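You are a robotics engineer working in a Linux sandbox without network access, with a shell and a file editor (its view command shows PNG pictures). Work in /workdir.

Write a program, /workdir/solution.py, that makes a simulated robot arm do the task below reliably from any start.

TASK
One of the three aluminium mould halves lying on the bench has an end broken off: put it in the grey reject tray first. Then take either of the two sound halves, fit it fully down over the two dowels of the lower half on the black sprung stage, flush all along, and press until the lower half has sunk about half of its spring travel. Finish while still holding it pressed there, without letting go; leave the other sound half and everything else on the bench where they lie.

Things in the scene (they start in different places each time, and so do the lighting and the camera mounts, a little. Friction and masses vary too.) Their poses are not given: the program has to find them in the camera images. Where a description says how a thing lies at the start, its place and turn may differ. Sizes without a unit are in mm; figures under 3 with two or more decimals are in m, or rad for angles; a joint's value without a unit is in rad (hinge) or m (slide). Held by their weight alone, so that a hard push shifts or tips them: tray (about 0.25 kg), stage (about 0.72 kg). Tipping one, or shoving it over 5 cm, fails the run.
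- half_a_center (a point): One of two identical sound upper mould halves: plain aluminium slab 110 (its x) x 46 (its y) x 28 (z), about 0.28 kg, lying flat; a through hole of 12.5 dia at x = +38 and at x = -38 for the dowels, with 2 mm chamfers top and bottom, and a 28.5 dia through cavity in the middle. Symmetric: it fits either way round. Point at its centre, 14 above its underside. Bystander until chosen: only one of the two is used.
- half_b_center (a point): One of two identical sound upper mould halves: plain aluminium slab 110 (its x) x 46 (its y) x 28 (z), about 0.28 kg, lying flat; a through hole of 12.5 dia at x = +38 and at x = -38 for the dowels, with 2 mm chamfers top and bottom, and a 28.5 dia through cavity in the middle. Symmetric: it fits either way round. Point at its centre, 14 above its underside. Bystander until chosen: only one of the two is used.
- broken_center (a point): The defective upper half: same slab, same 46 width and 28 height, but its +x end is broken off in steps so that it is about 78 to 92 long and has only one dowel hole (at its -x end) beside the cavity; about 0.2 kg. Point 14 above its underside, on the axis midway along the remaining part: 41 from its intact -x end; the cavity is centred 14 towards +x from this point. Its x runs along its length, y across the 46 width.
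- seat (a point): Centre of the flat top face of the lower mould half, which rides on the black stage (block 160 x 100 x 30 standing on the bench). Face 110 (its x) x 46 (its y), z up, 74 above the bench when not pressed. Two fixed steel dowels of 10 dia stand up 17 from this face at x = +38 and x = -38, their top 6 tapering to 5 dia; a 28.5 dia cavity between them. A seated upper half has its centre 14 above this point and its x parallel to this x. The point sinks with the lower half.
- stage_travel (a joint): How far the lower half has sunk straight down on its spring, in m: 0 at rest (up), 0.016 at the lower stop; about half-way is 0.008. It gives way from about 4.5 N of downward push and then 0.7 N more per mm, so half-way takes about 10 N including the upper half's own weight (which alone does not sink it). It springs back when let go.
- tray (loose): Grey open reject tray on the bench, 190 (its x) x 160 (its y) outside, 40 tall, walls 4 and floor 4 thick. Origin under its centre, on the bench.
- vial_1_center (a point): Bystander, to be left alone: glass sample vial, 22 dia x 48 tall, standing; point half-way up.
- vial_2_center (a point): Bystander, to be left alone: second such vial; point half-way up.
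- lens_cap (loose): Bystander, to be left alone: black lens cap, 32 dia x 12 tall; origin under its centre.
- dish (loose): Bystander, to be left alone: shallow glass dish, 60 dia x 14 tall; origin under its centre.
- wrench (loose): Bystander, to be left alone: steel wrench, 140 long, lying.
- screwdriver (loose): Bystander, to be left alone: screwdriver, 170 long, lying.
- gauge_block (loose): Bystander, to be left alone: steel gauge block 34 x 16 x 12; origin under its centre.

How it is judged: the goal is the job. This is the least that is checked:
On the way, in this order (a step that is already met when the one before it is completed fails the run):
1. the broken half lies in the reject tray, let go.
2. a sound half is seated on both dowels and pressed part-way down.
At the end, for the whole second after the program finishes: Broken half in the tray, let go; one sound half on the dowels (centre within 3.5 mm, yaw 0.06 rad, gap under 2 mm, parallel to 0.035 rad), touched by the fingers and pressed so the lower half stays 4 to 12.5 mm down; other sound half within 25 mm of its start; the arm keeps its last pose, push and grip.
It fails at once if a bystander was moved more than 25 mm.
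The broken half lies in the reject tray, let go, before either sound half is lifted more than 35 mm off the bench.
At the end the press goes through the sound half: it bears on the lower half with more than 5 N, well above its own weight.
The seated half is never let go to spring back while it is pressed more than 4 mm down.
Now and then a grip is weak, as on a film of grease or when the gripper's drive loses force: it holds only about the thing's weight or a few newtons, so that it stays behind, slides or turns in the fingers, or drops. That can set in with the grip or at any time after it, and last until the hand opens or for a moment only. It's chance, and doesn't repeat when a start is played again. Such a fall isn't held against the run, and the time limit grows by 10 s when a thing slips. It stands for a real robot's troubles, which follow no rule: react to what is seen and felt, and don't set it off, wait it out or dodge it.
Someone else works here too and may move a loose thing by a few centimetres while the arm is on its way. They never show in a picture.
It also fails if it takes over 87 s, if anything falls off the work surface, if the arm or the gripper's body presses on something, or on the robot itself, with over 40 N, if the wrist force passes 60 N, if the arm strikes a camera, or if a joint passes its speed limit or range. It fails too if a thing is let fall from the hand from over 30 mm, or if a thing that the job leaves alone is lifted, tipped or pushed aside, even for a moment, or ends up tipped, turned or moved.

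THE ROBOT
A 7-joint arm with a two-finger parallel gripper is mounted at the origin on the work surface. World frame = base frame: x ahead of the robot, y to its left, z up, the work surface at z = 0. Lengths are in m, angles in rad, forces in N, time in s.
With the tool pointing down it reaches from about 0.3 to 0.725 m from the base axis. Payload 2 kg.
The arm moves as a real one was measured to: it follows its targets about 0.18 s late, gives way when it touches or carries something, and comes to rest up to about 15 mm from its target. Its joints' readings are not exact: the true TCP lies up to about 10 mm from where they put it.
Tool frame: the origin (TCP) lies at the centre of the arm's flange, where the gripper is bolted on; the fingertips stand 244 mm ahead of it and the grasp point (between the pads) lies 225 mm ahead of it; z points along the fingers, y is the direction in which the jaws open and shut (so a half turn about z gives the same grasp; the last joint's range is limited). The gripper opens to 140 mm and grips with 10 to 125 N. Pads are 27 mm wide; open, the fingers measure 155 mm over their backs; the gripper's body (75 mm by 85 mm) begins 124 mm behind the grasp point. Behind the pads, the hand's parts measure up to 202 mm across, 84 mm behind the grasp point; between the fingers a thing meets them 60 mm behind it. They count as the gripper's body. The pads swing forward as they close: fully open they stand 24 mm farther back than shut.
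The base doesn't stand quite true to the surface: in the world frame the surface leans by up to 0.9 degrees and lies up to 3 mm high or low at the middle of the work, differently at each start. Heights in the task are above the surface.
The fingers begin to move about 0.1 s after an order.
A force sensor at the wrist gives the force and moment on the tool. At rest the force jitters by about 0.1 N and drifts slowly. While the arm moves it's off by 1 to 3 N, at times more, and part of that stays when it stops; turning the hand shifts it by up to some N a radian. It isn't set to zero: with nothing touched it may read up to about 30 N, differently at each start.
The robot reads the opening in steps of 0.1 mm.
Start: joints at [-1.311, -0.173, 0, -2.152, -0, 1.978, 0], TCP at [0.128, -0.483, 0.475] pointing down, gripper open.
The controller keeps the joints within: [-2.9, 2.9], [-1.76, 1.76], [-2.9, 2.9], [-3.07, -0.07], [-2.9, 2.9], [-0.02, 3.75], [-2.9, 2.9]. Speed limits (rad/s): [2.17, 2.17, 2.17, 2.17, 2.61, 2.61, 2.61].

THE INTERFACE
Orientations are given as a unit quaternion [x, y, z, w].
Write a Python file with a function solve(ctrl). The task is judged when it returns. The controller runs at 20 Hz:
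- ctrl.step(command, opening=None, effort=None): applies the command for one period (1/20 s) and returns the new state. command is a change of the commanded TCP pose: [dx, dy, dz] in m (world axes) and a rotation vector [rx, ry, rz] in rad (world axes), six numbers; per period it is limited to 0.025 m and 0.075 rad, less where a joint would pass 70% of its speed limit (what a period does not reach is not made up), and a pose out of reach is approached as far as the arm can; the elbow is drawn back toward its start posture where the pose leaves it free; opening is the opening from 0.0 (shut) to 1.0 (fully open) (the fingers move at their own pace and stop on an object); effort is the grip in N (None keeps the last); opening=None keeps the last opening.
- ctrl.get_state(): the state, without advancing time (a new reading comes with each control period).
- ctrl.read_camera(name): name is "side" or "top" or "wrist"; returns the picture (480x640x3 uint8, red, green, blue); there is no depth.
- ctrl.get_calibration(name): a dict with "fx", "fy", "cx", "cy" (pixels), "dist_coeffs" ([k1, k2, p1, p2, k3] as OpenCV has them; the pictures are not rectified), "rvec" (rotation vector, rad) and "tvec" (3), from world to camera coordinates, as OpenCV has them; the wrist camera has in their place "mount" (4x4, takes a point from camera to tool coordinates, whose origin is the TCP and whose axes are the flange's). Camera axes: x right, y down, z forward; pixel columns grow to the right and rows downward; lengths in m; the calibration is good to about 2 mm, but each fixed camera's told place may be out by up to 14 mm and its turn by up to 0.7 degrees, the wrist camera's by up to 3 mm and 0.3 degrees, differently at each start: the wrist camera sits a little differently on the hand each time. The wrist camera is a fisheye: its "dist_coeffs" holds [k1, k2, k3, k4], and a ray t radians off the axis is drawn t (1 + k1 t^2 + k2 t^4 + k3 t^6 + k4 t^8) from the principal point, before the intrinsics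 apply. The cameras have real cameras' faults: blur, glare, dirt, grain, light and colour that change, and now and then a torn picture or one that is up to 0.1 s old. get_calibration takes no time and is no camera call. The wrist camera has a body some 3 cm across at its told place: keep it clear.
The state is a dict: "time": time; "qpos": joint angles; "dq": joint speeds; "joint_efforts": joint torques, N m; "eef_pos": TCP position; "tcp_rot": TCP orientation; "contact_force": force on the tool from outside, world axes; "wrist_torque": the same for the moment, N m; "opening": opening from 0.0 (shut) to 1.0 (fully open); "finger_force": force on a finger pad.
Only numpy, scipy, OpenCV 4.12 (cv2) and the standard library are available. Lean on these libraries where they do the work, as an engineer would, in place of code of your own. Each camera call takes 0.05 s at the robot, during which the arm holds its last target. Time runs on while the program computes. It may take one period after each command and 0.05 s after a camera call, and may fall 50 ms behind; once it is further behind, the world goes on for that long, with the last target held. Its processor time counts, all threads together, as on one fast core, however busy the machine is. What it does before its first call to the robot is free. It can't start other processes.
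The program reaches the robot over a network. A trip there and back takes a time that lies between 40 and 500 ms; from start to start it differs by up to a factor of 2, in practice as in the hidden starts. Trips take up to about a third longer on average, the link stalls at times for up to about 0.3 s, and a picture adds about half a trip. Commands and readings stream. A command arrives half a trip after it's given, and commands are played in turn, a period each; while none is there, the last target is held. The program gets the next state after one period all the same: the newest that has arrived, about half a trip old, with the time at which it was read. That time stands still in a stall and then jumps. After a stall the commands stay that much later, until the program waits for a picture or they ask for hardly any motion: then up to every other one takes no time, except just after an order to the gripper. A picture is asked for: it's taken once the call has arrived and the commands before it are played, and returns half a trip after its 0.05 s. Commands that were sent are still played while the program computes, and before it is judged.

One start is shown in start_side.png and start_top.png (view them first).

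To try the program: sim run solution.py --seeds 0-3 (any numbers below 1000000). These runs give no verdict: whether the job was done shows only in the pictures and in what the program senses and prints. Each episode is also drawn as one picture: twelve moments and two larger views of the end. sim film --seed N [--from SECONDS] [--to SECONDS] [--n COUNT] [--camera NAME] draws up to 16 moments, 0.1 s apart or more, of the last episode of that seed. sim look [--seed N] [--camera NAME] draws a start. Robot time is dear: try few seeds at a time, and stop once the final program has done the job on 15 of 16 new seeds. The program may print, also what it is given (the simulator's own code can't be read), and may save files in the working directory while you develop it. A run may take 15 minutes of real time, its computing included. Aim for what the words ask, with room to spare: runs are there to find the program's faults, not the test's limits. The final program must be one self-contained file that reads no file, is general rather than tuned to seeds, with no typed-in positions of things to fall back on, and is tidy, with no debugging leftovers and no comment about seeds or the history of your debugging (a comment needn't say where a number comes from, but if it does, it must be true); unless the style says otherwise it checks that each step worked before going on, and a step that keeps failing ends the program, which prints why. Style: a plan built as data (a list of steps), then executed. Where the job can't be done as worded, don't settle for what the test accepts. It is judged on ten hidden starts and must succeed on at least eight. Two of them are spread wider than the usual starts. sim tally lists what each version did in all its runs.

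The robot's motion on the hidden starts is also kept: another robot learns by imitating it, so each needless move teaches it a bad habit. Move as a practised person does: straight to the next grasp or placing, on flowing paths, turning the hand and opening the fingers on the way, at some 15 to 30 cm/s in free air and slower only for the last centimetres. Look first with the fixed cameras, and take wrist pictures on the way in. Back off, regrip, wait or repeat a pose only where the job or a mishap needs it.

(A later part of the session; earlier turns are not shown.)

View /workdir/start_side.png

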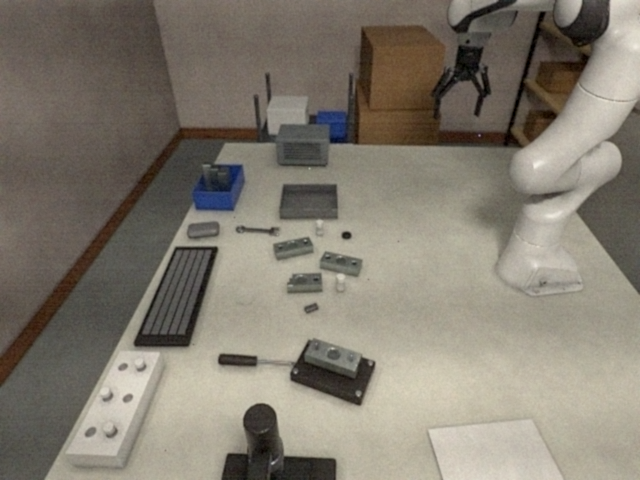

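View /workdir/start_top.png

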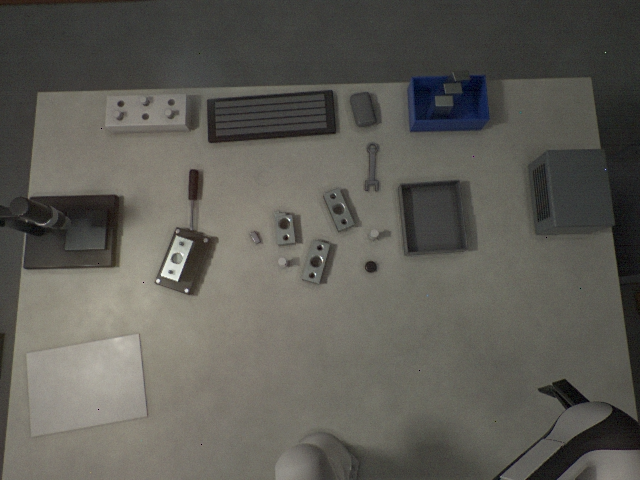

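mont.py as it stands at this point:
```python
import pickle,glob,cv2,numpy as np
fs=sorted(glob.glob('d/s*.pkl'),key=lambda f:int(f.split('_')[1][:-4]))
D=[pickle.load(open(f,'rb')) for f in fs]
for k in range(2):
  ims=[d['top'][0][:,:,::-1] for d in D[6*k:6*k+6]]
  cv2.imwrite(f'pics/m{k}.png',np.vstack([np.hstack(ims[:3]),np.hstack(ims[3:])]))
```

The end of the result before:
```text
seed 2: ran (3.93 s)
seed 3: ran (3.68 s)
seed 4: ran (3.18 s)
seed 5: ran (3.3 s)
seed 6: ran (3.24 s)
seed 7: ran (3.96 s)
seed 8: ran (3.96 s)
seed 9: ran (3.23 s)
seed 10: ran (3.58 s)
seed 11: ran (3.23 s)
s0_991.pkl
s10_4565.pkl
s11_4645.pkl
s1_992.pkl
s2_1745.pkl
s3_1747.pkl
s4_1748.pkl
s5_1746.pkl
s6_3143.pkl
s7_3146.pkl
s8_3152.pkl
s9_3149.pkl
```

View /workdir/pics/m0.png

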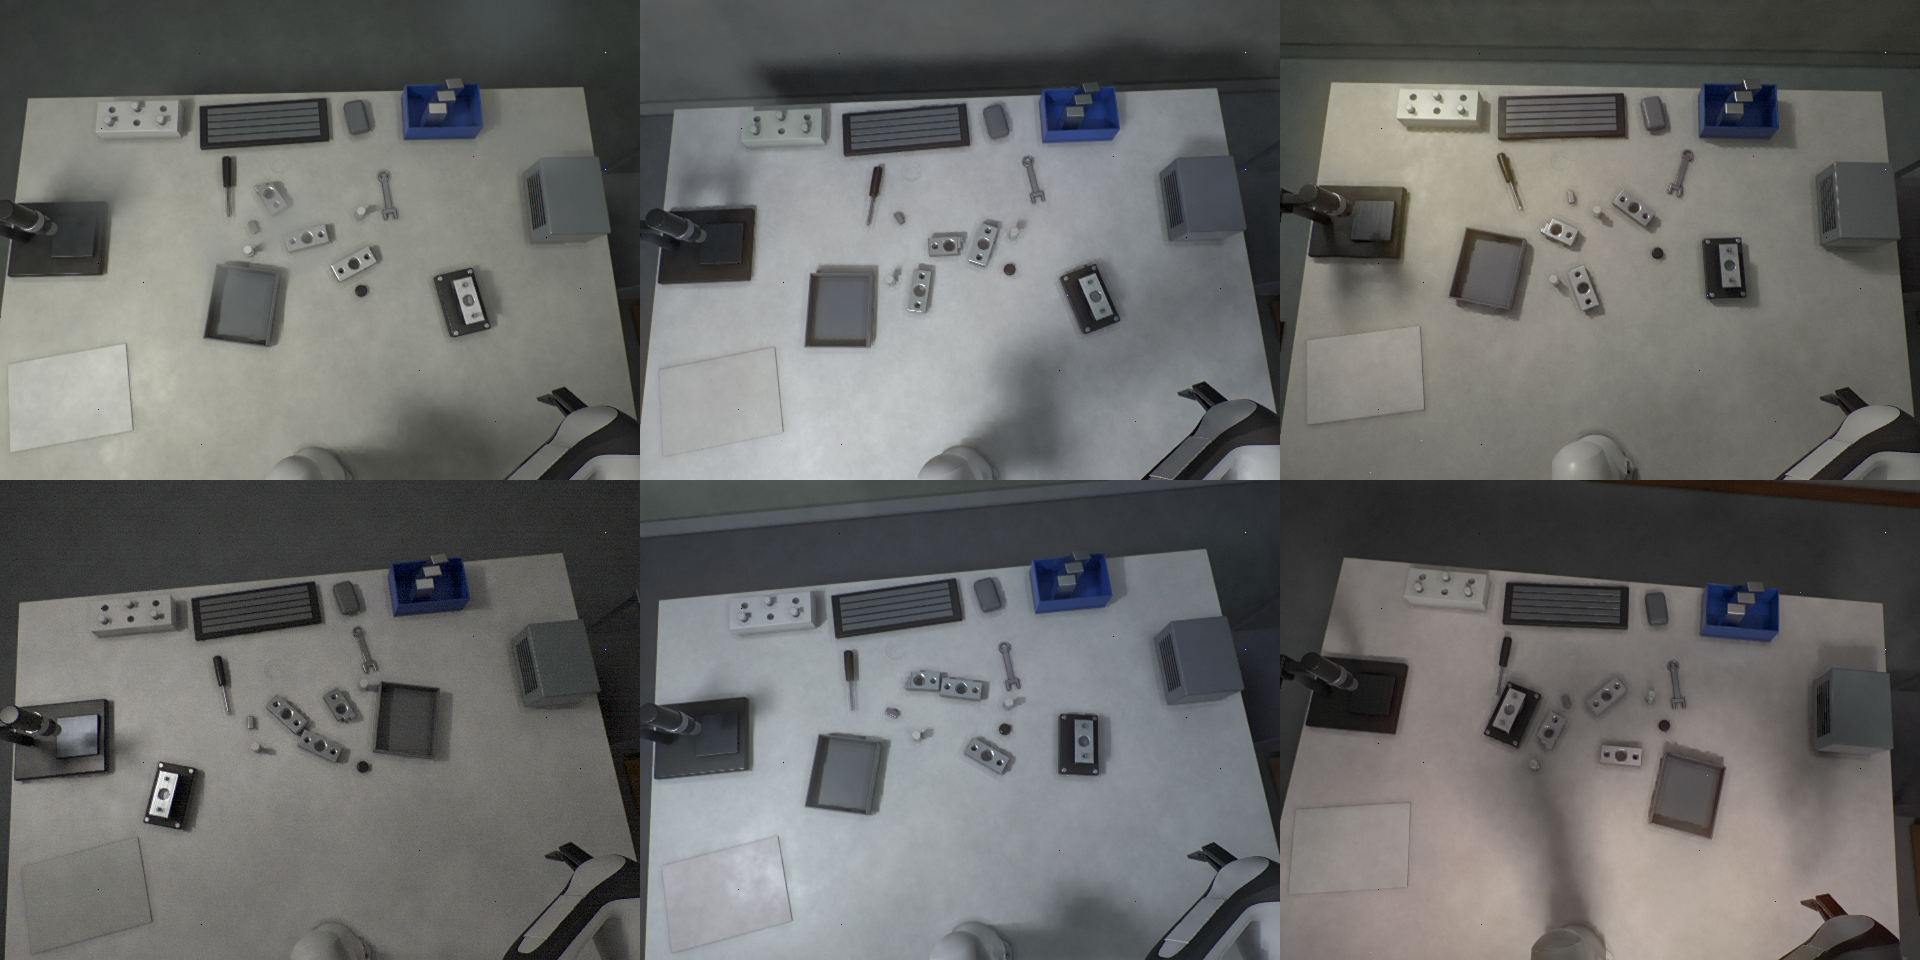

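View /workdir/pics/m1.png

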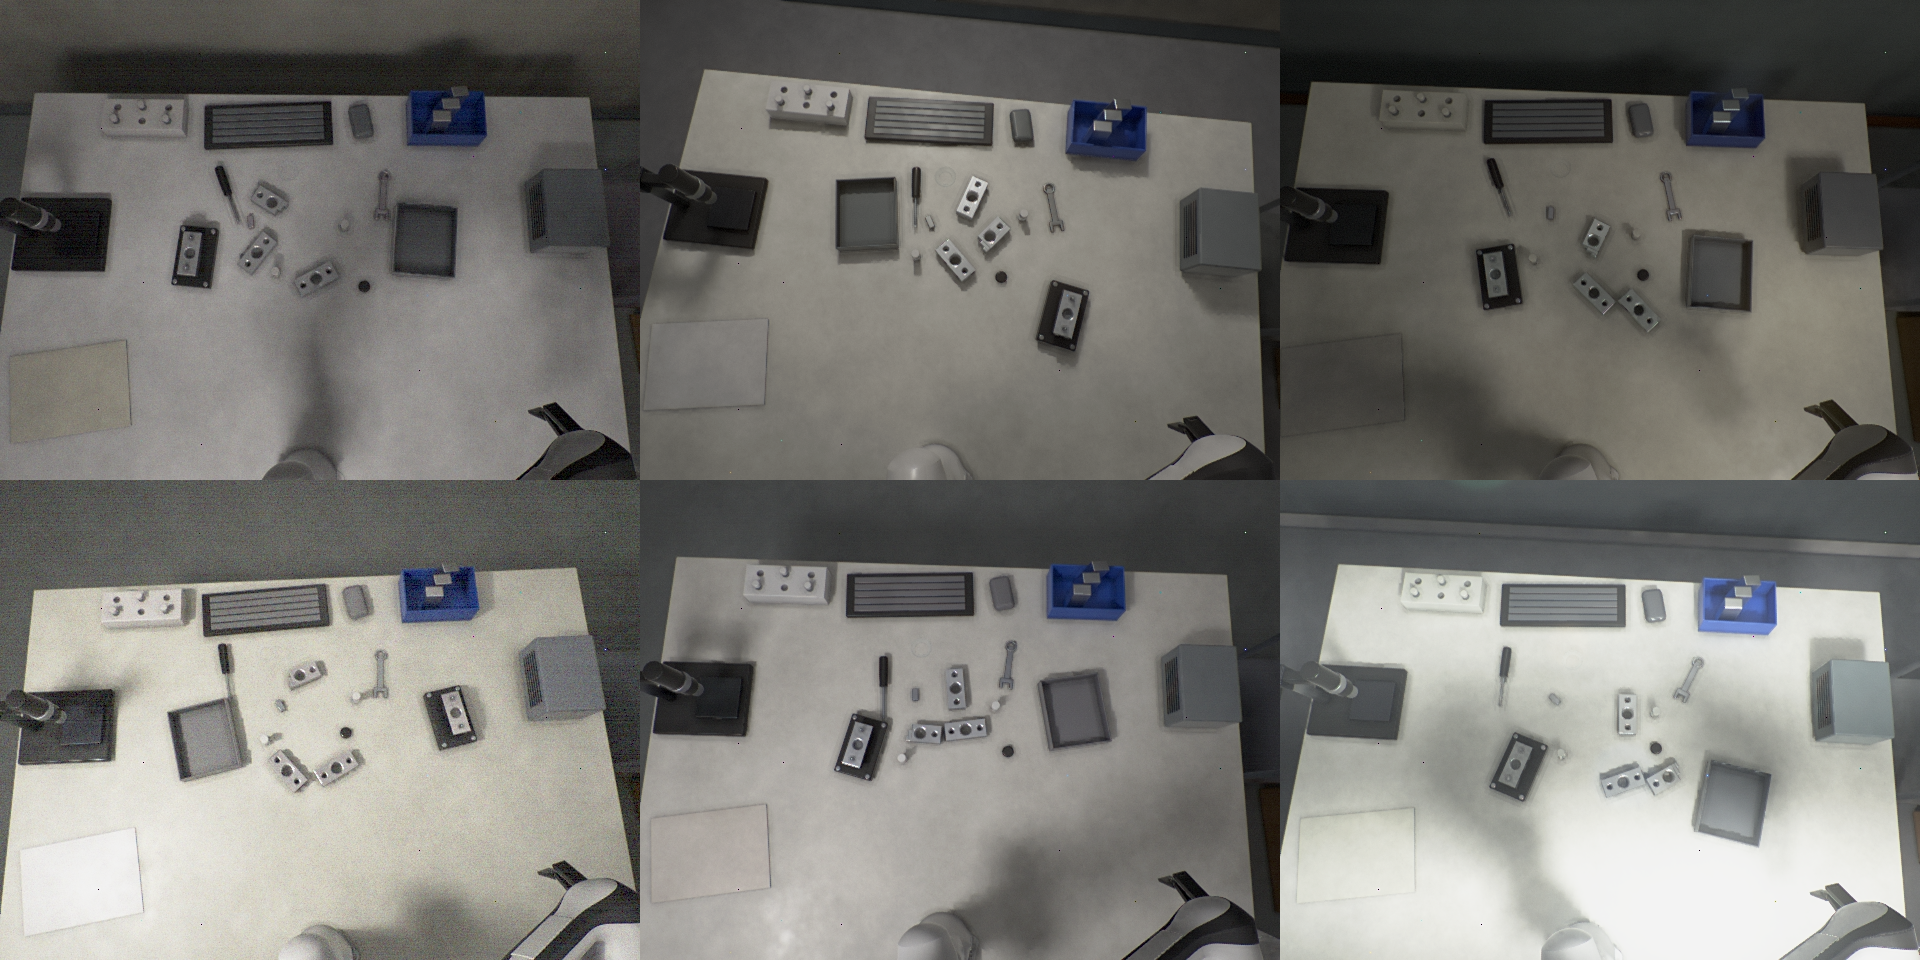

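```bash
cd /workdir; cat > mont.py <<'E'
import pickle,glob,cv2,numpy as np
fs=sorted(glob.glob('d/s*.pkl'),key=lambda f:int(f.split('_')[1][:-4]))
D=[pickle.load(open(f,'rb')) for f in fs]
def rect(im,c,z,res=0.001):
    xs=np.arange(0.8,0.28,-res); ys=np.arange(0.47,-0.47,-res)
    X,Y=np.meshgrid(xs,ys,indexing='ij')
    P=np.stack([X,Y,np.full_like(X,z)],-1).reshape(-1,3)
    K=np.array([[c['fx'],0,c['cx']],[0,c['fy'],c['cy']],[0,0,1]])
    uv=cv2.projectPoints(P,c['rvec'],c['tvec'],K,c['dist_coeffs'])[0].reshape(*X.shape,2).astype('f')
    o=cv2.remap(im,uv,None,cv2.INTER_CUBIC).astype('f')
    return np.clip(o*170/np.median(o),0,255).astype('uint8')[:,:,::-1]
for k in range(2):
  ims=[rect(d['top'][0],d['ctop'],.028) for d in D[6*k:6*k+6]]
  cv2.imwrite(f'pics/m{k}.png',np.vstack([np.hstack(ims[i:i+2]) for i in (0,2,4)]))
for d in D[:3]:
  for n in ('ctop','cside'):
    R=cv2.Rodrigues(d[n]['rvec'])[0]; print(n,-R.T@d[n]['tvec'])
E
python3 mont.py
```

View /workdir/pics/m0.png

View /workdir/pics/m1.png

```text
ctop [ 0.33846547 -0.03442561  1.19489862]
cside [0.52421696 0.87700385 0.76635733]
ctop [ 0.32576976 -0.00986337  1.20992595]
cside [0.53339293 0.89750259 0.77114356]
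ctop [ 0.32317178 -0.01928453  1.21461101]
cside [0.49205956 0.91160974 0.76130792]
```

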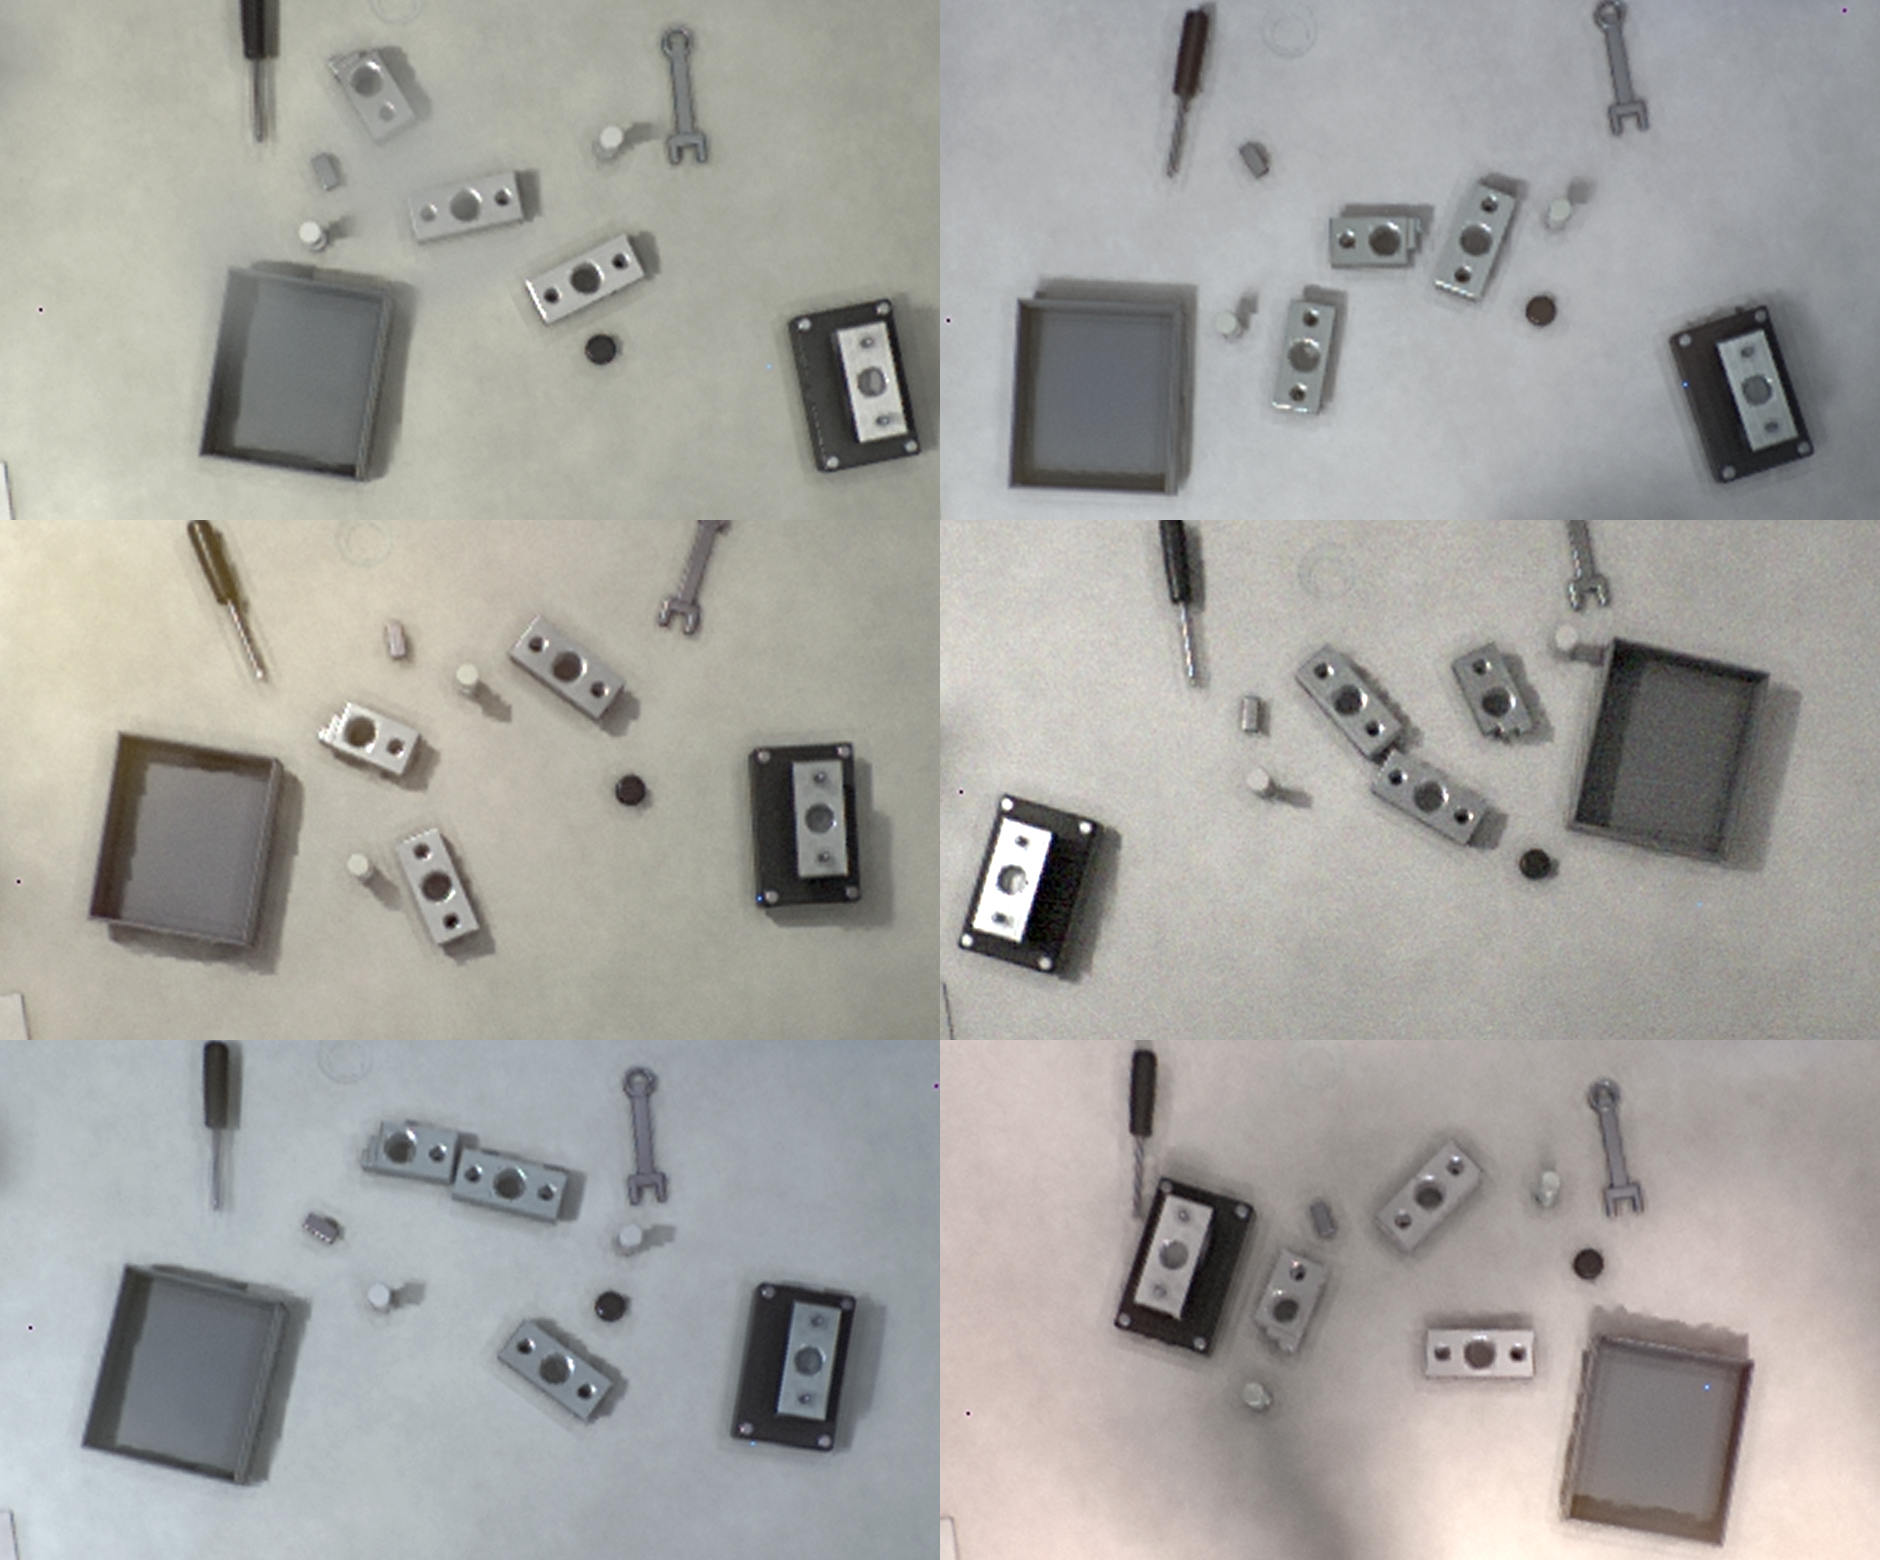

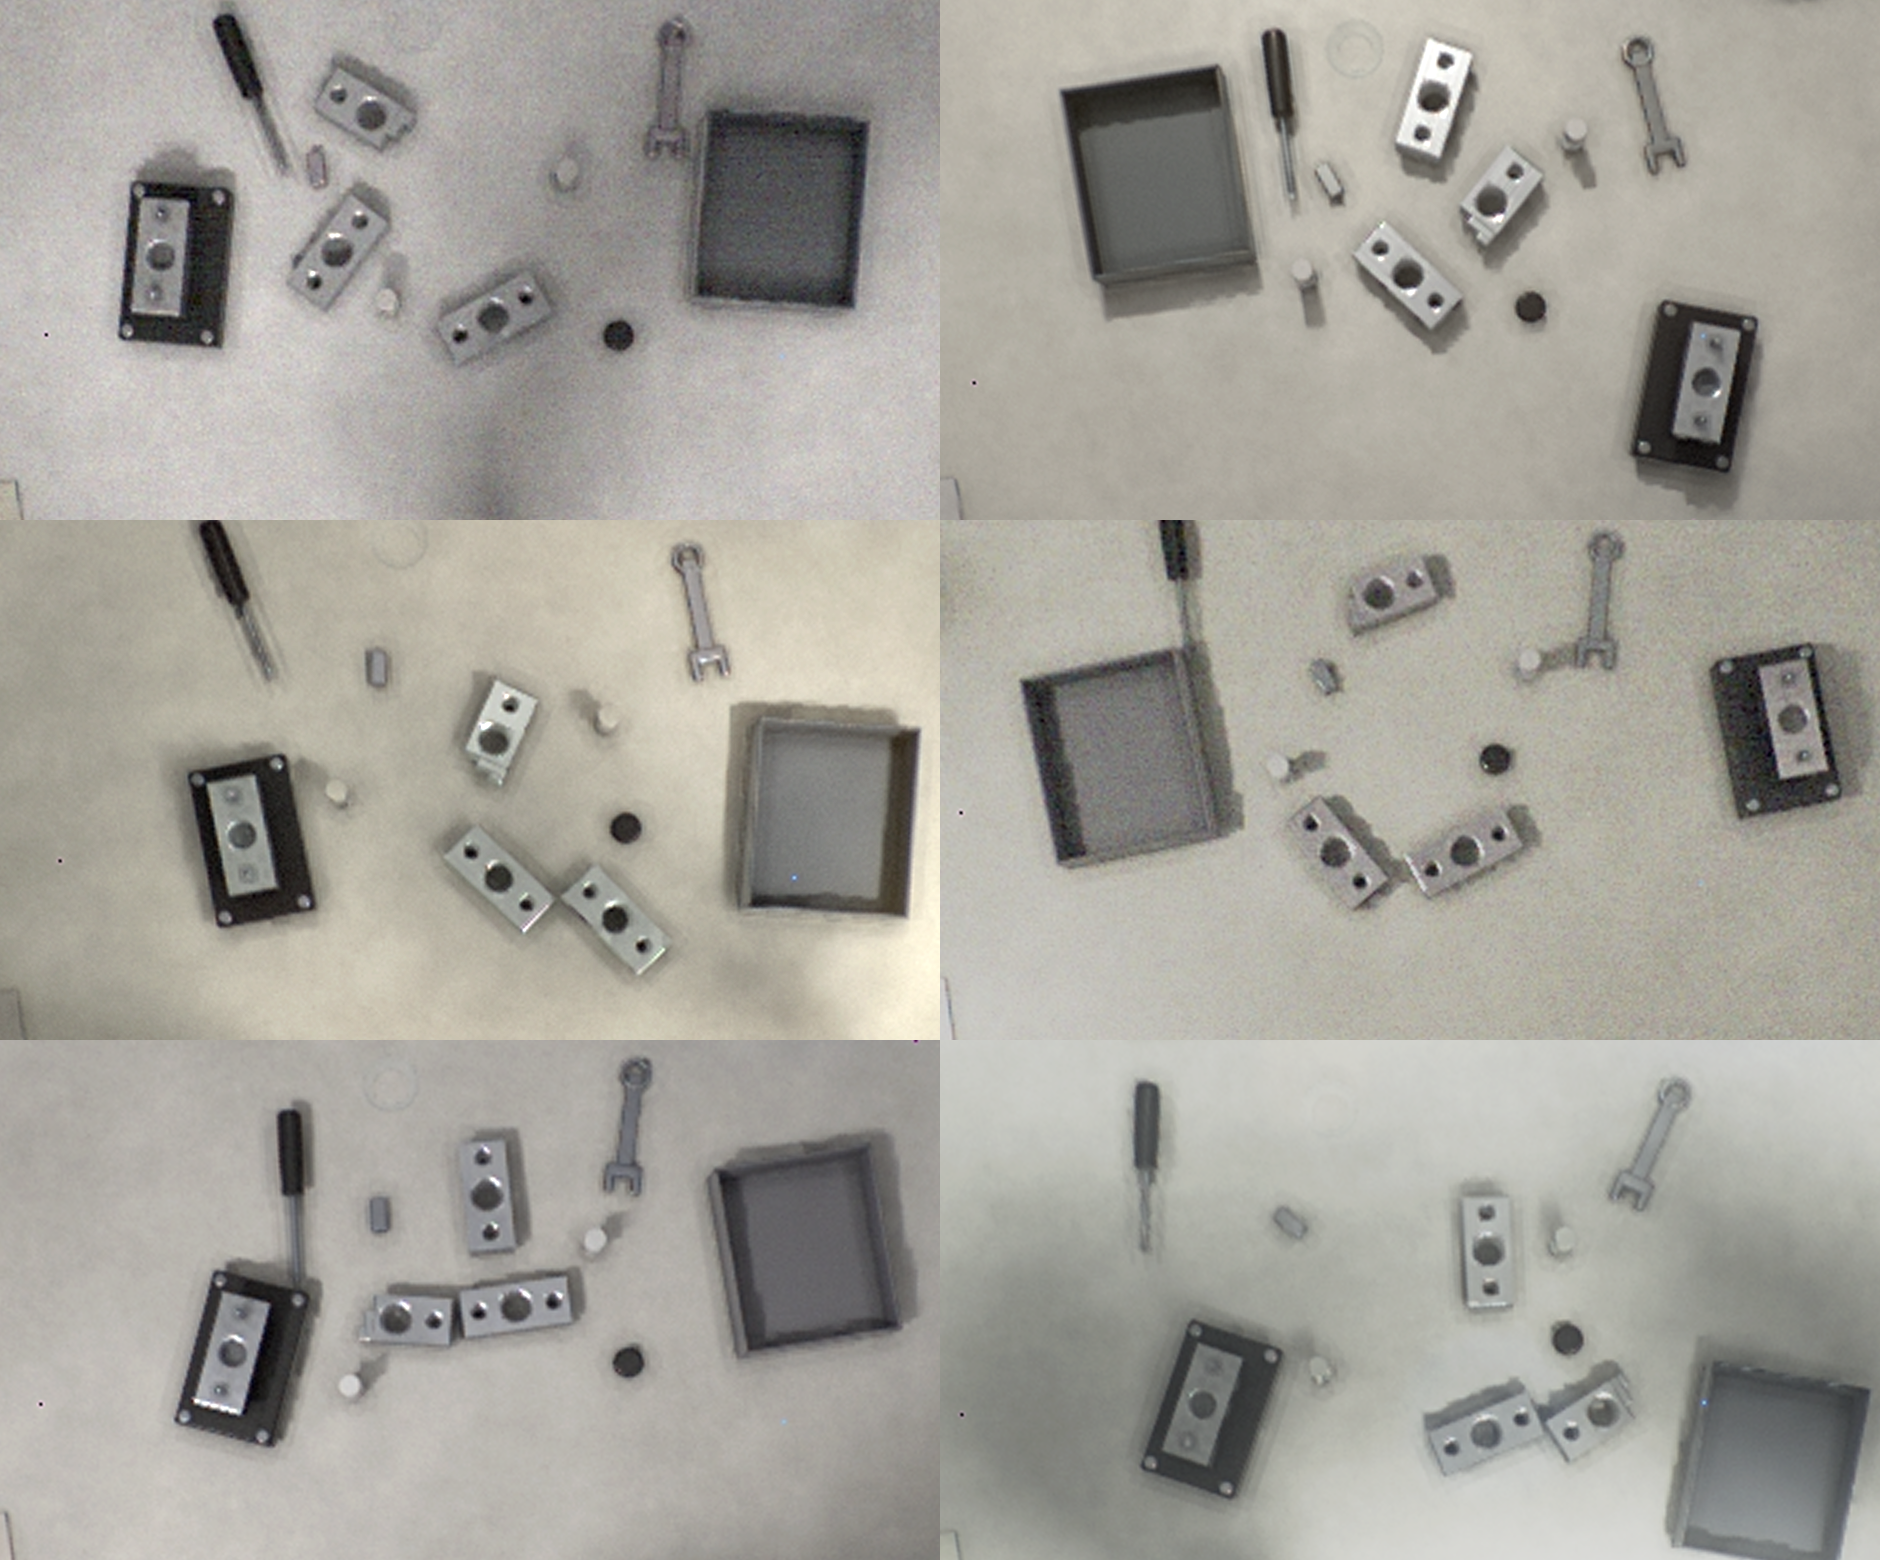

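```bash
cd /workdir; cat > vis.py <<'E'
import numpy as np, cv2
from scipy.spatial.transform import Rotation
cv2.setNumThreads(1)

def rot2(a):
    return np.array([[np.cos(a), -np.sin(a)], [np.sin(a), np.cos(a)]])

# rows: x y z nx ny polarity weight
def line(a, b, z, sign=0, weight=1.0):
    a, b = np.array(a, float), np.array(b, float)
    n = max(2, int(np.linalg.norm(b - a) / 2))
    d = (b - a) / np.linalg.norm(b - a)
    p = a + np.outer((np.arange(n) + 0.5) / n, b - a)
    return np.c_[p / 1e3, np.tile([z / 1e3, d[1], -d[0], sign, weight], (n, 1))]

def box(lx, ly, z, sign=0, weight=1.0):
    c = np.array([(-lx, -ly), (lx, -ly), (lx, ly), (-lx, ly)]) / 2
    return np.vstack([line(c[i], c[(i + 1) % 4], z, sign, weight) for i in range(4)])

def ring(x, y, dia, z, sign=0, weight=1.0):
    n = int(np.pi * dia / 2)
    a = np.arange(n) * 2 * np.pi / n
    d = np.c_[np.cos(a), np.sin(a)]
    return np.c_[([x, y] + d * dia / 2) / 1e3, np.full(n, z / 1e3), d, np.tile([sign, weight], (n, 1))]

STUB = np.vstack([line((-55,-23),(18,-23),28), line((18,23),(-55,23),28), line((-55,23),(-55,-23),28),
                  ring(0,0,29,28,1,2), ring(-38,0,13.5,28,1,2.5)])
FAR_END = np.vstack([line((38,-23),(55,-23),28), line((55,-23),(55,23),28), line((55,23),(38,23),28), ring(38,0,13.5,28,1,2.5)])
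STAGE = np.vstack([box(110,46,74,-1), ring(0,0,29,74,1), box(160,100,30,1,.7)])
TRAY = box(190,160,40,1)

class View:
    def __init__(s, img, cal, pose=None):
        s.gray = np.log(cv2.cvtColor(img, cv2.COLOR_RGB2GRAY).astype(np.float32) + 12)
        s.cal = cal
        s.fisheye = 'mount' in cal
        if s.fisheye:
            T = np.linalg.inv(pose @ cal['mount']); s.R, s.t = T[:3,:3], T[:3,3]
        else:
            s.R, s.t = cv2.Rodrigues(np.array(cal['rvec']))[0], np.array(cal['tvec'])
    def project(s, P):
        c = P @ s.R.T + s.t
        k = s.cal['dist_coeffs']
        x, y, z = c[...,0], c[...,1], c[...,2]
        if s.fisheye:
            r = np.hypot(x, y) + 1e-9; t = np.arctan2(r, z)
            g = t * np.polyval([k[3],k[2],k[1],k[0],1], t*t) / r
        else:
            g = np.polyval([k[4],k[1],k[0],1], (x*x+y*y)/(z*z)) / z
        return np.stack([s.cal['fx']*x*g + s.cal['cx'], s.cal['fy']*y*g + s.cal['cy']], -1)
    def field(s, lo, n, z, res):
        X, Y = np.meshgrid(lo[0] + res*np.arange(n[0]), lo[1] + res*np.arange(n[1]))
        uv = s.project(np.dstack([X, Y, np.full_like(X, z)])).astype(np.float32)
        step = np.linalg.norm(uv[n[1]//2, n[0]//2] - uv[n[1]//2, n[0]//2+1])
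        g = cv2.remap(cv2.GaussianBlur(s.gray, (0,0), max(0.6,0.6*step)), uv, None, cv2.INTER_LINEAR, borderMode=cv2.BORDER_REPLICATE)
        gx, gy = cv2.Sobel(g, -1, 1, 0), cv2.Sobel(g, -1, 0, 1)
        m = np.hypot(gx, gy)
        m = np.sqrt(m*m + (0.12 + 2*np.median(m))**2)
        gx, gy = gx/m, gy/m
        return np.dstack([gx, gy, gx*gx - gy*gy, 2*gx*gy]).astype(np.float32)

def template(e, yaw, r, res):
    R = rot2(yaw); p = e[:,:2] @ R.T / res + r; n = e[:,3:5] @ R.T
    sg = e[:,5]; a = 1 - 0.5*abs(sg)
    v = np.c_[n*sg[:,None]*.5, a*(n[:,0]**2 - n[:,1]**2), a*2*n[:,0]*n[:,1]] * e[:,6:7]
    T = np.zeros((2*r+1, 2*r+1, 4), np.float32)
    i = np.round(p).astype(int)
    np.add.at(T, (i[:,1], i[:,0]), v)
    return T

def search(view, model, centre, half, yaws, res, count=1, dz=0, apart=0.04):
    r = int(np.hypot(model[:,0], model[:,1]).max()/res) + 2
    k = np.ceil(np.broadcast_to(half, 2)/res).astype(int)
    lo = np.array(centre) - (k + r)*res
    layers = [(view.field(lo, 2*(k+r)+1, z+dz, res), model[model[:,2]==z]) for z in np.unique(model[:,2])]
    S = np.array([sum(cv2.matchTemplate(F, template(e, a, r, res), cv2.TM_CCORR) for F, e in layers) for a in yaws]) / model[:,6].sum()
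    best, arg = S.max(0), S.argmax(0)
    out = []
    for _ in range(count):
        j, i = np.unravel_index(best.argmax(), best.shape)
        out.append((np.r_[centre + (np.array([i,j]) - k)*res, dz, yaws[arg[j,i]]], float(best[j,i])))
        cv2.circle(best, (int(i),int(j)), int(apart/res), -1, -1)
    return out

def place(model, pose):
    return np.c_[model[:,:2] @ rot2(pose[3]).T + pose[:2], model[:,2] + pose[2]]
E
cat > t1.py <<'E'
import pickle,glob,time
from vis import *
fs=sorted(glob.glob('d/s*.pkl'),key=lambda f:int(f.split('_')[1][:-4]))
np.set_printoptions(precision=3,suppress=True)
for f in fs:
    d=pickle.load(open(f,'rb')); v=View(d['top'][0],d['ctop']); t=time.time()
    C=np.array([.53,0]);
    st=search(v,STAGE,C,(.25,.5),np.arange(-90,90,6)*np.pi/180,.004,2,apart=.1); t1=time.time()
    tr=search(v,TRAY,C,(.25,.5),np.arange(-90,90,4)*np.pi/180,.005,2,apart=.1); t2=time.time()
    cs=search(v,ring(0,0,29,28,1),C,(.27,.4),[0],.002,10,apart=.02)
    hs=[search(v,STUB,c[0][:2],.004,np.arange(0,360,4)*np.pi/180,.002)[0] for c in cs]
    hs.sort(key=lambda h:-h[1]); t3=time.time()
    print(f,'%.2f %.2f %.2f'%(t1-t,t2-t1,t3-t2))
    print(' stage',*st);print(' tray',*tr)
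    for h in hs[:5]: print('  ',h[0],round(h[1],2),round(search(v,FAR_END,h[0][:2],.002,h[0][3]+np.array([-.04,0,.04]),.002)[0][1],2))
E
OMP_NUM_THREADS=1 python3 t1.py
```

```text
d/s0_991.pkl 0.77 0.35 1.85
 stage (array([ 0.414, -0.384,  0.   ,  0.209]), 0.8575654590098728) (array([ 0.514, -0.112,  0.   , -1.152]), 0.42900643211743233)
 tray (array([0.41 , 0.165, 0.   , 1.431]), 0.6417193167550224) (array([ 0.42 , -0.415,  0.   , -1.361]), 0.5382695661272321)
   [ 0.522 -0.114  0.     2.025] 0.82 0.81
   [ 0.418 -0.402  0.     0.209] 0.8 0.69
   [0.592 0.006 0.    1.815] 0.77 0.58
   [0.718 0.104 0.    0.559] 0.64 0.02
   [ 0.45  -0.13   0.     3.142] 0.45 -0.0
d/s1_992.pkl 0.54 0.24 1.26
 stage (array([ 0.406, -0.332,  0.   ,  0.314]), 0.9269390056400948) (array([ 0.358,  0.304,  0.   , -1.571]), 0.38187820793131944)
 tray (array([ 0.41 ,  0.305,  0.   , -0.035]), 0.7184586443219866) (array([ 0.41 , -0.345,  0.   ,  0.314]), 0.5216348702566964)
   [ 0.41  -0.346  0.     3.421] 0.78 0.71
   [0.442 0.106 0.    3.002] 0.75 0.67
   [0.56  0.026 0.    4.747] 0.74 0.23
   [ 0.558 -0.064  0.     2.793] 0.71 0.72
   [ 0.49  -0.132  0.     4.259] 0.47 0.0
d/s2_1745.pkl 0.54 0.27 1.30
 stage (array([ 0.494, -0.336,  0.   ,  0.   ]), 0.8999388373551731) (array([0.43 , 0.032, 0.   , 0.419]), 0.4261582576263667)
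 tray (array([ 0.47 ,  0.275,  0.   , -0.175]), 0.672162344796317) (array([ 0.485, -0.345,  0.   , -0.035]), 0.6074037388392857)
   [0.588 0.112 0.    1.187] 0.87 0.21
   [0.434 0.034 0.    0.419] 0.85 0.68
   [ 0.502 -0.35   0.     0.07 ] 0.75 0.63
   [ 0.654 -0.096  0.     0.908] 0.74 0.61
   [ 0.53  -0.16   0.     3.211] 0.44 -0.02
d/s5_1746.pkl 0.53 0.24 1.28
 stage (array([ 0.434,  0.384,  0.   , -0.314]), 0.8484038111435217) (array([ 0.614, -0.268,  0.   ,  1.361]), 0.4387960010658046)
 tray (array([ 0.57 , -0.255,  0.   , -0.244]), 0.9056127057756697) (array([0.44 , 0.395, 0.   , 1.292]), 0.5304567173549107)
   [0.62  0.062 0.    0.698] 0.76 0.63
   [0.442 0.398 0.    2.862] 0.72 0.67
   [ 0.618 -0.084  0.     3.56 ] 0.68 0.24
   [ 0.524 -0.018  0.     1.047] 0.65 0.69
   [ 0.456 -0.126  0.     3.281] 0.43 -0.03
d/s3_1747.pkl 0.54 0.24 1.26
 stage (array([ 0.474, -0.324,  0.   , -0.105]), 0.8798044867054913) (array([ 0.646, -0.032,  0.   ,  1.257]), 0.38001492253794067)
 tray (array([ 0.465,  0.275,  0.   , -0.244]), 0.7339748709542411) (array([ 0.465, -0.36 ,  0.   ,  1.431]), 0.5367903355189733)
   [ 0.478 -0.338  0.     6.144] 0.8 0.66
   [ 0.656 -0.038  0.     1.326] 0.77 0.75
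   [ 0.47  -0.082  0.     0.977] 0.76 0.66
   [0.692 0.072 0.    1.396] 0.75 -0.0
   [ 0.534 -0.14   0.     6.074] 0.43 0.02
d/s4_1748.pkl 0.53 0.24 1.29
 stage (array([ 0.574,  0.228,  0.   , -0.314]), 0.9218918125560951) (array([ 0.354, -0.236,  0.   ,  1.466]), 0.4188826040561766)
 tray (array([ 0.395, -0.24 ,  0.   , -0.175]), 0.85062744140625) (array([0.56 , 0.18 , 0.   , 1.292]), 0.5924901471819196)
   [ 0.488 -0.068  0.     1.536] 0.82 0.63
   [ 0.644 -0.018  0.     2.374] 0.69 0.57
   [0.53  0.126 0.    2.723] 0.65 0.26
   [0.586 0.236 0.    2.862] 0.64 0.51
   [ 0.576 -0.176  0.     3.56 ] 0.41 0.01
d/s6_3143.pkl 0.63 0.23 1.23
 stage (array([ 0.538,  0.296,  0.   , -0.105]), 0.899920510872226) (array([ 0.626, -0.312,  0.   , -1.571]), 0.4334396083423426)
 tray (array([ 0.59 , -0.31 ,  0.   , -0.105]), 0.9209941755022322) (array([ 0.545,  0.315,  0.   , -0.105]), 0.4732645961216518)
   [ 0.482 -0.022  0.     2.094] 0.75 0.58
   [0.684 0.098 0.    4.119] 0.7 0.06
   [0.548 0.134 0.    2.443] 0.69 0.62
   [0.544 0.31  0.    3.072] 0.6 0.37
   [ 0.464 -0.146  0.     4.189] 0.41 0.02
d/s7_3146.pkl 0.52 0.23 1.32
 stage (array([ 0.414, -0.284,  0.   , -0.209]), 0.9239157733967038) (array([ 0.686, -0.024,  0.   , -0.314]), 0.522312453147948)
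 tray (array([0.615, 0.25 , 0.   , 0.175]), 0.8157884870256696) (array([ 0.405, -0.255,  0.   , -0.175]), 0.49477691650390626)
   [ 0.702 -0.024  0.     5.934] 0.91 0.85
   [0.526 0.004 0.    0.838] 0.85 0.75
   [ 0.598 -0.08   0.     2.443] 0.74 0.3
   [ 0.418 -0.296  0.     2.932] 0.65 0.59
   [ 0.494 -0.122  0.     3.7  ] 0.44 0.02
d/s9_3149.pkl 0.54 0.24 1.28
 stage (array([0.478, 0.22 , 0.   , 0.209]), 0.9119947946414003) (array([ 0.438, -0.028,  0.   ,  0.838]), 0.446347348683808)
 tray (array([ 0.5  , -0.35 ,  0.   , -0.035]), 0.7038128226143974) (array([ 0.485,  0.18 ,  0.   , -1.431]), 0.4974654279436384)
   [ 0.58  -0.024  0.     2.723] 0.88 0.31
   [ 0.442 -0.03   0.     0.838] 0.81 0.74
   [ 0.4   -0.146  0.     3.91 ] 0.75 0.73
   [0.484 0.228 0.    0.209] 0.64 0.46
   [ 0.492 -0.156  0.     0.489] 0.43 -0.03
d/s8_3152.pkl 0.55 0.25 1.25
 stage (array([ 0.59 , -0.368,  0.   ,  0.209]), 0.8792174814886587) (array([ 0.606,  0.292,  0.   , -1.361]), 0.40686776183603957)
 tray (array([0.56 , 0.28 , 0.   , 0.175]), 0.7787966482979911) (array([ 0.595, -0.4  ,  0.   , -1.431]), 0.5428024727957589)
   [0.468 0.076 0.    0.698] 0.78 0.68
   [0.724 0.032 0.    1.955] 0.73 0.04
   [ 0.468 -0.054  0.     2.094] 0.73 0.7
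   [ 0.6   -0.382  0.     0.209] 0.71 0.47
   [0.756 0.234 0.    3.072] 0.43 -0.06
d/s10_4565.pkl 0.52 0.24 1.22
 stage (array([ 0.482,  0.228,  0.   , -0.209]), 0.8773920044264035) (array([ 0.634, -0.32 ,  0.   , -1.466]), 0.4375875687163431)
 tray (array([ 0.585, -0.33 ,  0.   ,  0.175]), 0.9000534493582589) (array([0.47 , 0.18 , 0.   , 1.292]), 0.5109200613839285)
   [ 0.534 -0.044  0.     1.676] 0.79 0.79
   [0.52  0.076 0.    1.536] 0.78 -0.01
   [ 0.644 -0.016  0.     3.211] 0.74 0.73
   [0.486 0.238 0.    6.004] 0.64 0.45
   [0.716 0.18  0.    0.209] 0.42 -0.03
d/s11_4645.pkl 0.51 0.23 1.26
 stage (array([ 0.43 ,  0.2  ,  0.   , -0.314]), 0.9094333897682769) (array([ 0.326, -0.34 ,  0.   ,  1.361]), 0.3419867532994044)
 tray (array([ 0.37 , -0.365,  0.   , -0.175]), 0.7608635602678572) (array([ 0.425,  0.17 ,  0.   , -0.314]), 0.5380579049246652)
   [ 0.404 -0.076  0.     2.025] 0.75 0.72
   [ 0.588 -0.078  0.     3.211] 0.75 0.73
   [ 0.428 -0.19   0.     5.306] 0.7 0.08
   [0.436 0.208 0.    2.793] 0.67 0.39
   [ 0.5   -0.16   0.     0.628] 0.45 -0.01
```

```bash
cd /workdir; python3 - <<'E'
s=open('vis.py').read()
i=s.index('def template'); 
s=s[:i]+'''
def search(view, model, centre, half, yaws, res, count=1, dz=0, apart=0.04):
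    r = int(np.hypot(model[:,0], model[:,1]).max()/res) + 2
    k = np.ceil(np.broadcast_to(half, 2)/res).astype(int)
    model = model[::max(1,int(res/0.002))]
    S = np.zeros((len(yaws), 2*k[1]+1, 2*k[0]+1), np.float32)
    for z in np.unique(model[:,2]):
        e = model[model[:,2]==z]
        F = view.field(np.array(centre) - (k + r)*res, 2*(k+r)+1, z+dz, res)
        W = np.lib.stride_tricks.sliding_window_view(np.ascontiguousarray(F.transpose(2,0,1)), S.shape[1:], (1,2)).transpose(1,2,0,3,4)
        for s, a in zip(S, yaws):
            R = rot2(a); i = np.round(e[:,:2] @ R.T / res + r).astype(int); n = e[:,3:5] @ R.T
            sg = e[:,5]; b = 1 - 0.5*abs(sg)
            v = np.c_[n*sg[:,None]*.5, b*(n[:,0]**2 - n[:,1]**2), b*2*n[:,0]*n[:,1]] * e[:,6:7]
            s += np.tensordot(v.astype(np.float32), W[i[:,1], i[:,0]], 2)
    S /= model[:,6].sum()
    best, arg = S.max(0), S.argmax(0)
    out = []
    for _ in range(count):
        j, i = np.unravel_index(best.argmax(), best.shape)
        out.append((np.r_[centre + (np.array([i,j]) - k)*res, dz, yaws[arg[j,i]]], float(best[j,i])))
        cv2.circle(best, (int(i),int(j)), int(apart/res), -1, -1)
    return out

def place(model, pose):
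    return np.c_[model[:,:2] @ rot2(pose[3]).T + pose[:2], model[:,2] + pose[2]]

def survey(v):
    C=np.array([.53,0]); D=np.pi/180
    st=search(v,STAGE[STAGE[:,2]>.05],C,(.25,.5),np.arange(-90,90,12)*D,.007,1)[0]
    st=search(v,STAGE,st[0][:2],.012,st[0][3]+np.arange(-12,13,2)*D,.002)[0]
    tr=[t for t in search(v,TRAY,C,(.25,.5),np.arange(-90,90,6)*D,.008,4,apart=.1) if np.linalg.norm(t[0][:2]-st[0][:2])>.12][0]
    tr=search(v,TRAY,tr[0][:2],.015,tr[0][3]+np.r_[np.arange(-6,7,2),np.arange(84,97,2)]*D,.003)[0]
    cs=[c for c in search(v,ring(0,0,29,28,1),C,(.27,.4),[0],.002,8,apart=.02) if np.linalg.norm(c[0][:2]-st[0][:2])>.06]
    hs=[search(v,STUB,c[0][:2],.002,np.arange(0,360,4)*D,.002)[0] for c in cs]
    hs=sorted(hs,key=lambda h:-h[1])[:3]
    hs=[(h[0],h[1],search(v,FAR_END,h[0][:2],.002,h[0][3]+np.array([-.04,0,.04]),.002)[0][1]) for h in hs]
    hs.sort(key=lambda h:h[2])
    return st,tr,hs
'''
open('vis.py','w').write(s)
E
cat > t1.py <<'E'
import pickle,glob,time
from vis import *
fs=sorted(glob.glob('d/s*.pkl'),key=lambda f:int(f.split('_')[1][:-4]))
np.set_printoptions(precision=3,suppress=True)
for f in fs:
    d=pickle.load(open(f,'rb')); v=View(d['top'][0],d['ctop']); t=time.time()
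    st,tr,hs=survey(v); print('%.2f'%(time.time()-t),st[0],'%.2f'%st[1],tr[0],'%.2f'%tr[1],np.array([h[1:] for h in hs]).ravel())
E
OMP_NUM_THREADS=1 python3 t1.py
cat vis.py > probe.py; cat >> probe.py <<'E'
import pickle,os
def down(yaw): return Rotation.from_euler('z',yaw)*Rotation.from_euler('x',np.pi)
def solve(ctrl):
    log=[];pics=[]
    cal={n:ctrl.get_calibration(n) for n in('top','wrist')}
    top=ctrl.read_camera('top')
    st,tr,hs=survey(View(top,cal['top']))
    s=ctrl.get_state(); c={'p':s['eef_pos'].copy(),'R':Rotation.from_quat(s['tcp_rot'])}
    def step(p,R,**k):
        s=ctrl.step(np.r_[p-c['p'],(R*c['R'].inv()).as_rotvec()],**k); c['p'],c['R']=p,R
        log.append((p,R.as_quat(),s)); return s
    def move(p,yaw,v=.2,**k):
        p0,R0=c['p'],c['R']; rv=(down(yaw)*R0.inv()).as_rotvec(); p=np.array(p)
        n=int(20*max(np.linalg.norm(p-p0)/v,np.linalg.norm(rv)/.75,.5))
        for u in np.arange(1,n+1)/n:
            u=u*u*(3-2*u); step(p0+u*(p-p0),Rotation.from_rotvec(u*rv)*R0,**k)
    def hold(n,**k):
        for _ in range(n): step(c['p'],c['R'],**k)
    def pic(tag):
        a=ctrl.get_state(); im=ctrl.read_camera('wrist'); pics.append((tag,im,a,ctrl.get_state()))
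    w=lambda a:(a+np.pi/2)%np.pi-np.pi/2
    for tag,P in (('broken',hs[0][0]),('tray',tr[0]),('stage',st[0]),('sound',hs[1][0])):
        base={'stage':.063}.get(tag,0)
        move([*P[:2],.39+base],w(P[3]),opening=.52); pic(tag); hold(16); pic(tag)
        if tag!='tray':
            move([*P[:2],.32+base],w(P[3]),.1); hold(16); pic(tag)
            if tag=='sound':
                for d in ([.002,0,0],[.002,0,0],[0,.002,0],[0,.002,0],[0,0,.002],[0,0,-.002],[-.004,0,0],[0,-.004,0]):
                    step(c['p']+d,c['R']); hold(14)
                pic(tag)
            else: move([*P[:2],.42],w(P[3]))
    pickle.dump(dict(log=log,pics=pics,cal=cal,top=top,scene=(st,tr,hs)),open('d/p_%d.pkl'%os.getpid(),'wb')); print(os.getpid())
E
sim run probe.py --seeds 0-1
```

```text
0.23 [ 0.414 -0.385  0.     0.209] 0.79 [0.411 0.163 0.    1.431] 0.63 [0.631 0.016 0.766 0.582 0.814 0.807]
0.15 [ 0.406 -0.334  0.     0.314] 0.90 [0.41  0.304 0.    0.   ] 0.69 [0.727 0.231 0.743 0.666 0.702 0.723]
0.15 [ 0.495 -0.336  0.     0.07 ] 0.91 [ 0.472  0.275  0.    -0.175] 0.64 [0.866 0.211 0.738 0.61  0.843 0.677]
0.15 [ 0.435  0.383  0.    -0.279] 0.89 [ 0.564 -0.259  0.    -0.209] 0.75 [0.674 0.241 0.752 0.627 0.651 0.693]
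0.15 [ 0.472 -0.324  0.    -0.14 ] 0.91 [ 0.466  0.275  0.    -0.244] 0.71 [ 0.748 -0.     0.752  0.664  0.76   0.749]
0.15 [ 0.574  0.226  0.    -0.314] 0.90 [ 0.396 -0.24   0.    -0.175] 0.81 [0.636 0.259 0.679 0.574 0.801 0.63 ]
0.16 [ 0.537  0.296  0.    -0.07 ] 0.90 [ 0.589 -0.31   0.    -0.07 ] 0.89 [0.691 0.063 0.737 0.583 0.681 0.624]
0.16 [ 0.415 -0.285  0.    -0.175] 0.92 [0.63  0.251 0.    0.175] 0.75 [0.729 0.302 0.841 0.747 0.9   0.847]
0.16 [0.479 0.219 0.    0.209] 0.92 [ 0.498 -0.347  0.    -0.07 ] 0.66 [0.872 0.314 0.749 0.727 0.798 0.744]
0.18 [ 0.591 -0.368  0.     0.209] 0.82 [0.559 0.28  0.    0.209] 0.78 [0.731 0.04  0.774 0.676 0.724 0.702]
0.16 [ 0.481  0.227  0.    -0.244] 0.91 [ 0.583 -0.327  0.     0.175] 0.86 [ 0.771 -0.01   0.737  0.727  0.781  0.788]
0.15 [ 0.43   0.198  0.    -0.314] 0.90 [ 0.373 -0.364  0.    -0.175] 0.75 [0.697 0.077 0.745 0.722 0.747 0.728]
seed 0: ran (30.94 s, 0.18 s of it while the program computed)
  peaks (forces smoothed over 0.04 s; joint_speed as a share of its limit): {'wrist_N': 2.52, 'joint_speed': 0.62}
  printed:
    5498
seed 1: ran (33.07 s, 0.14 s of it while the program computed)
  peaks (forces smoothed over 0.04 s; joint_speed as a share of its limit): {'wrist_N': 2.38, 'joint_speed': 0.33}
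  printed:
    5499
seed 0 drawn, picture: /workdir/pics/film_14_0.png
seed 1 drawn, picture: /workdir/pics/film_14_1.png
2 run
```

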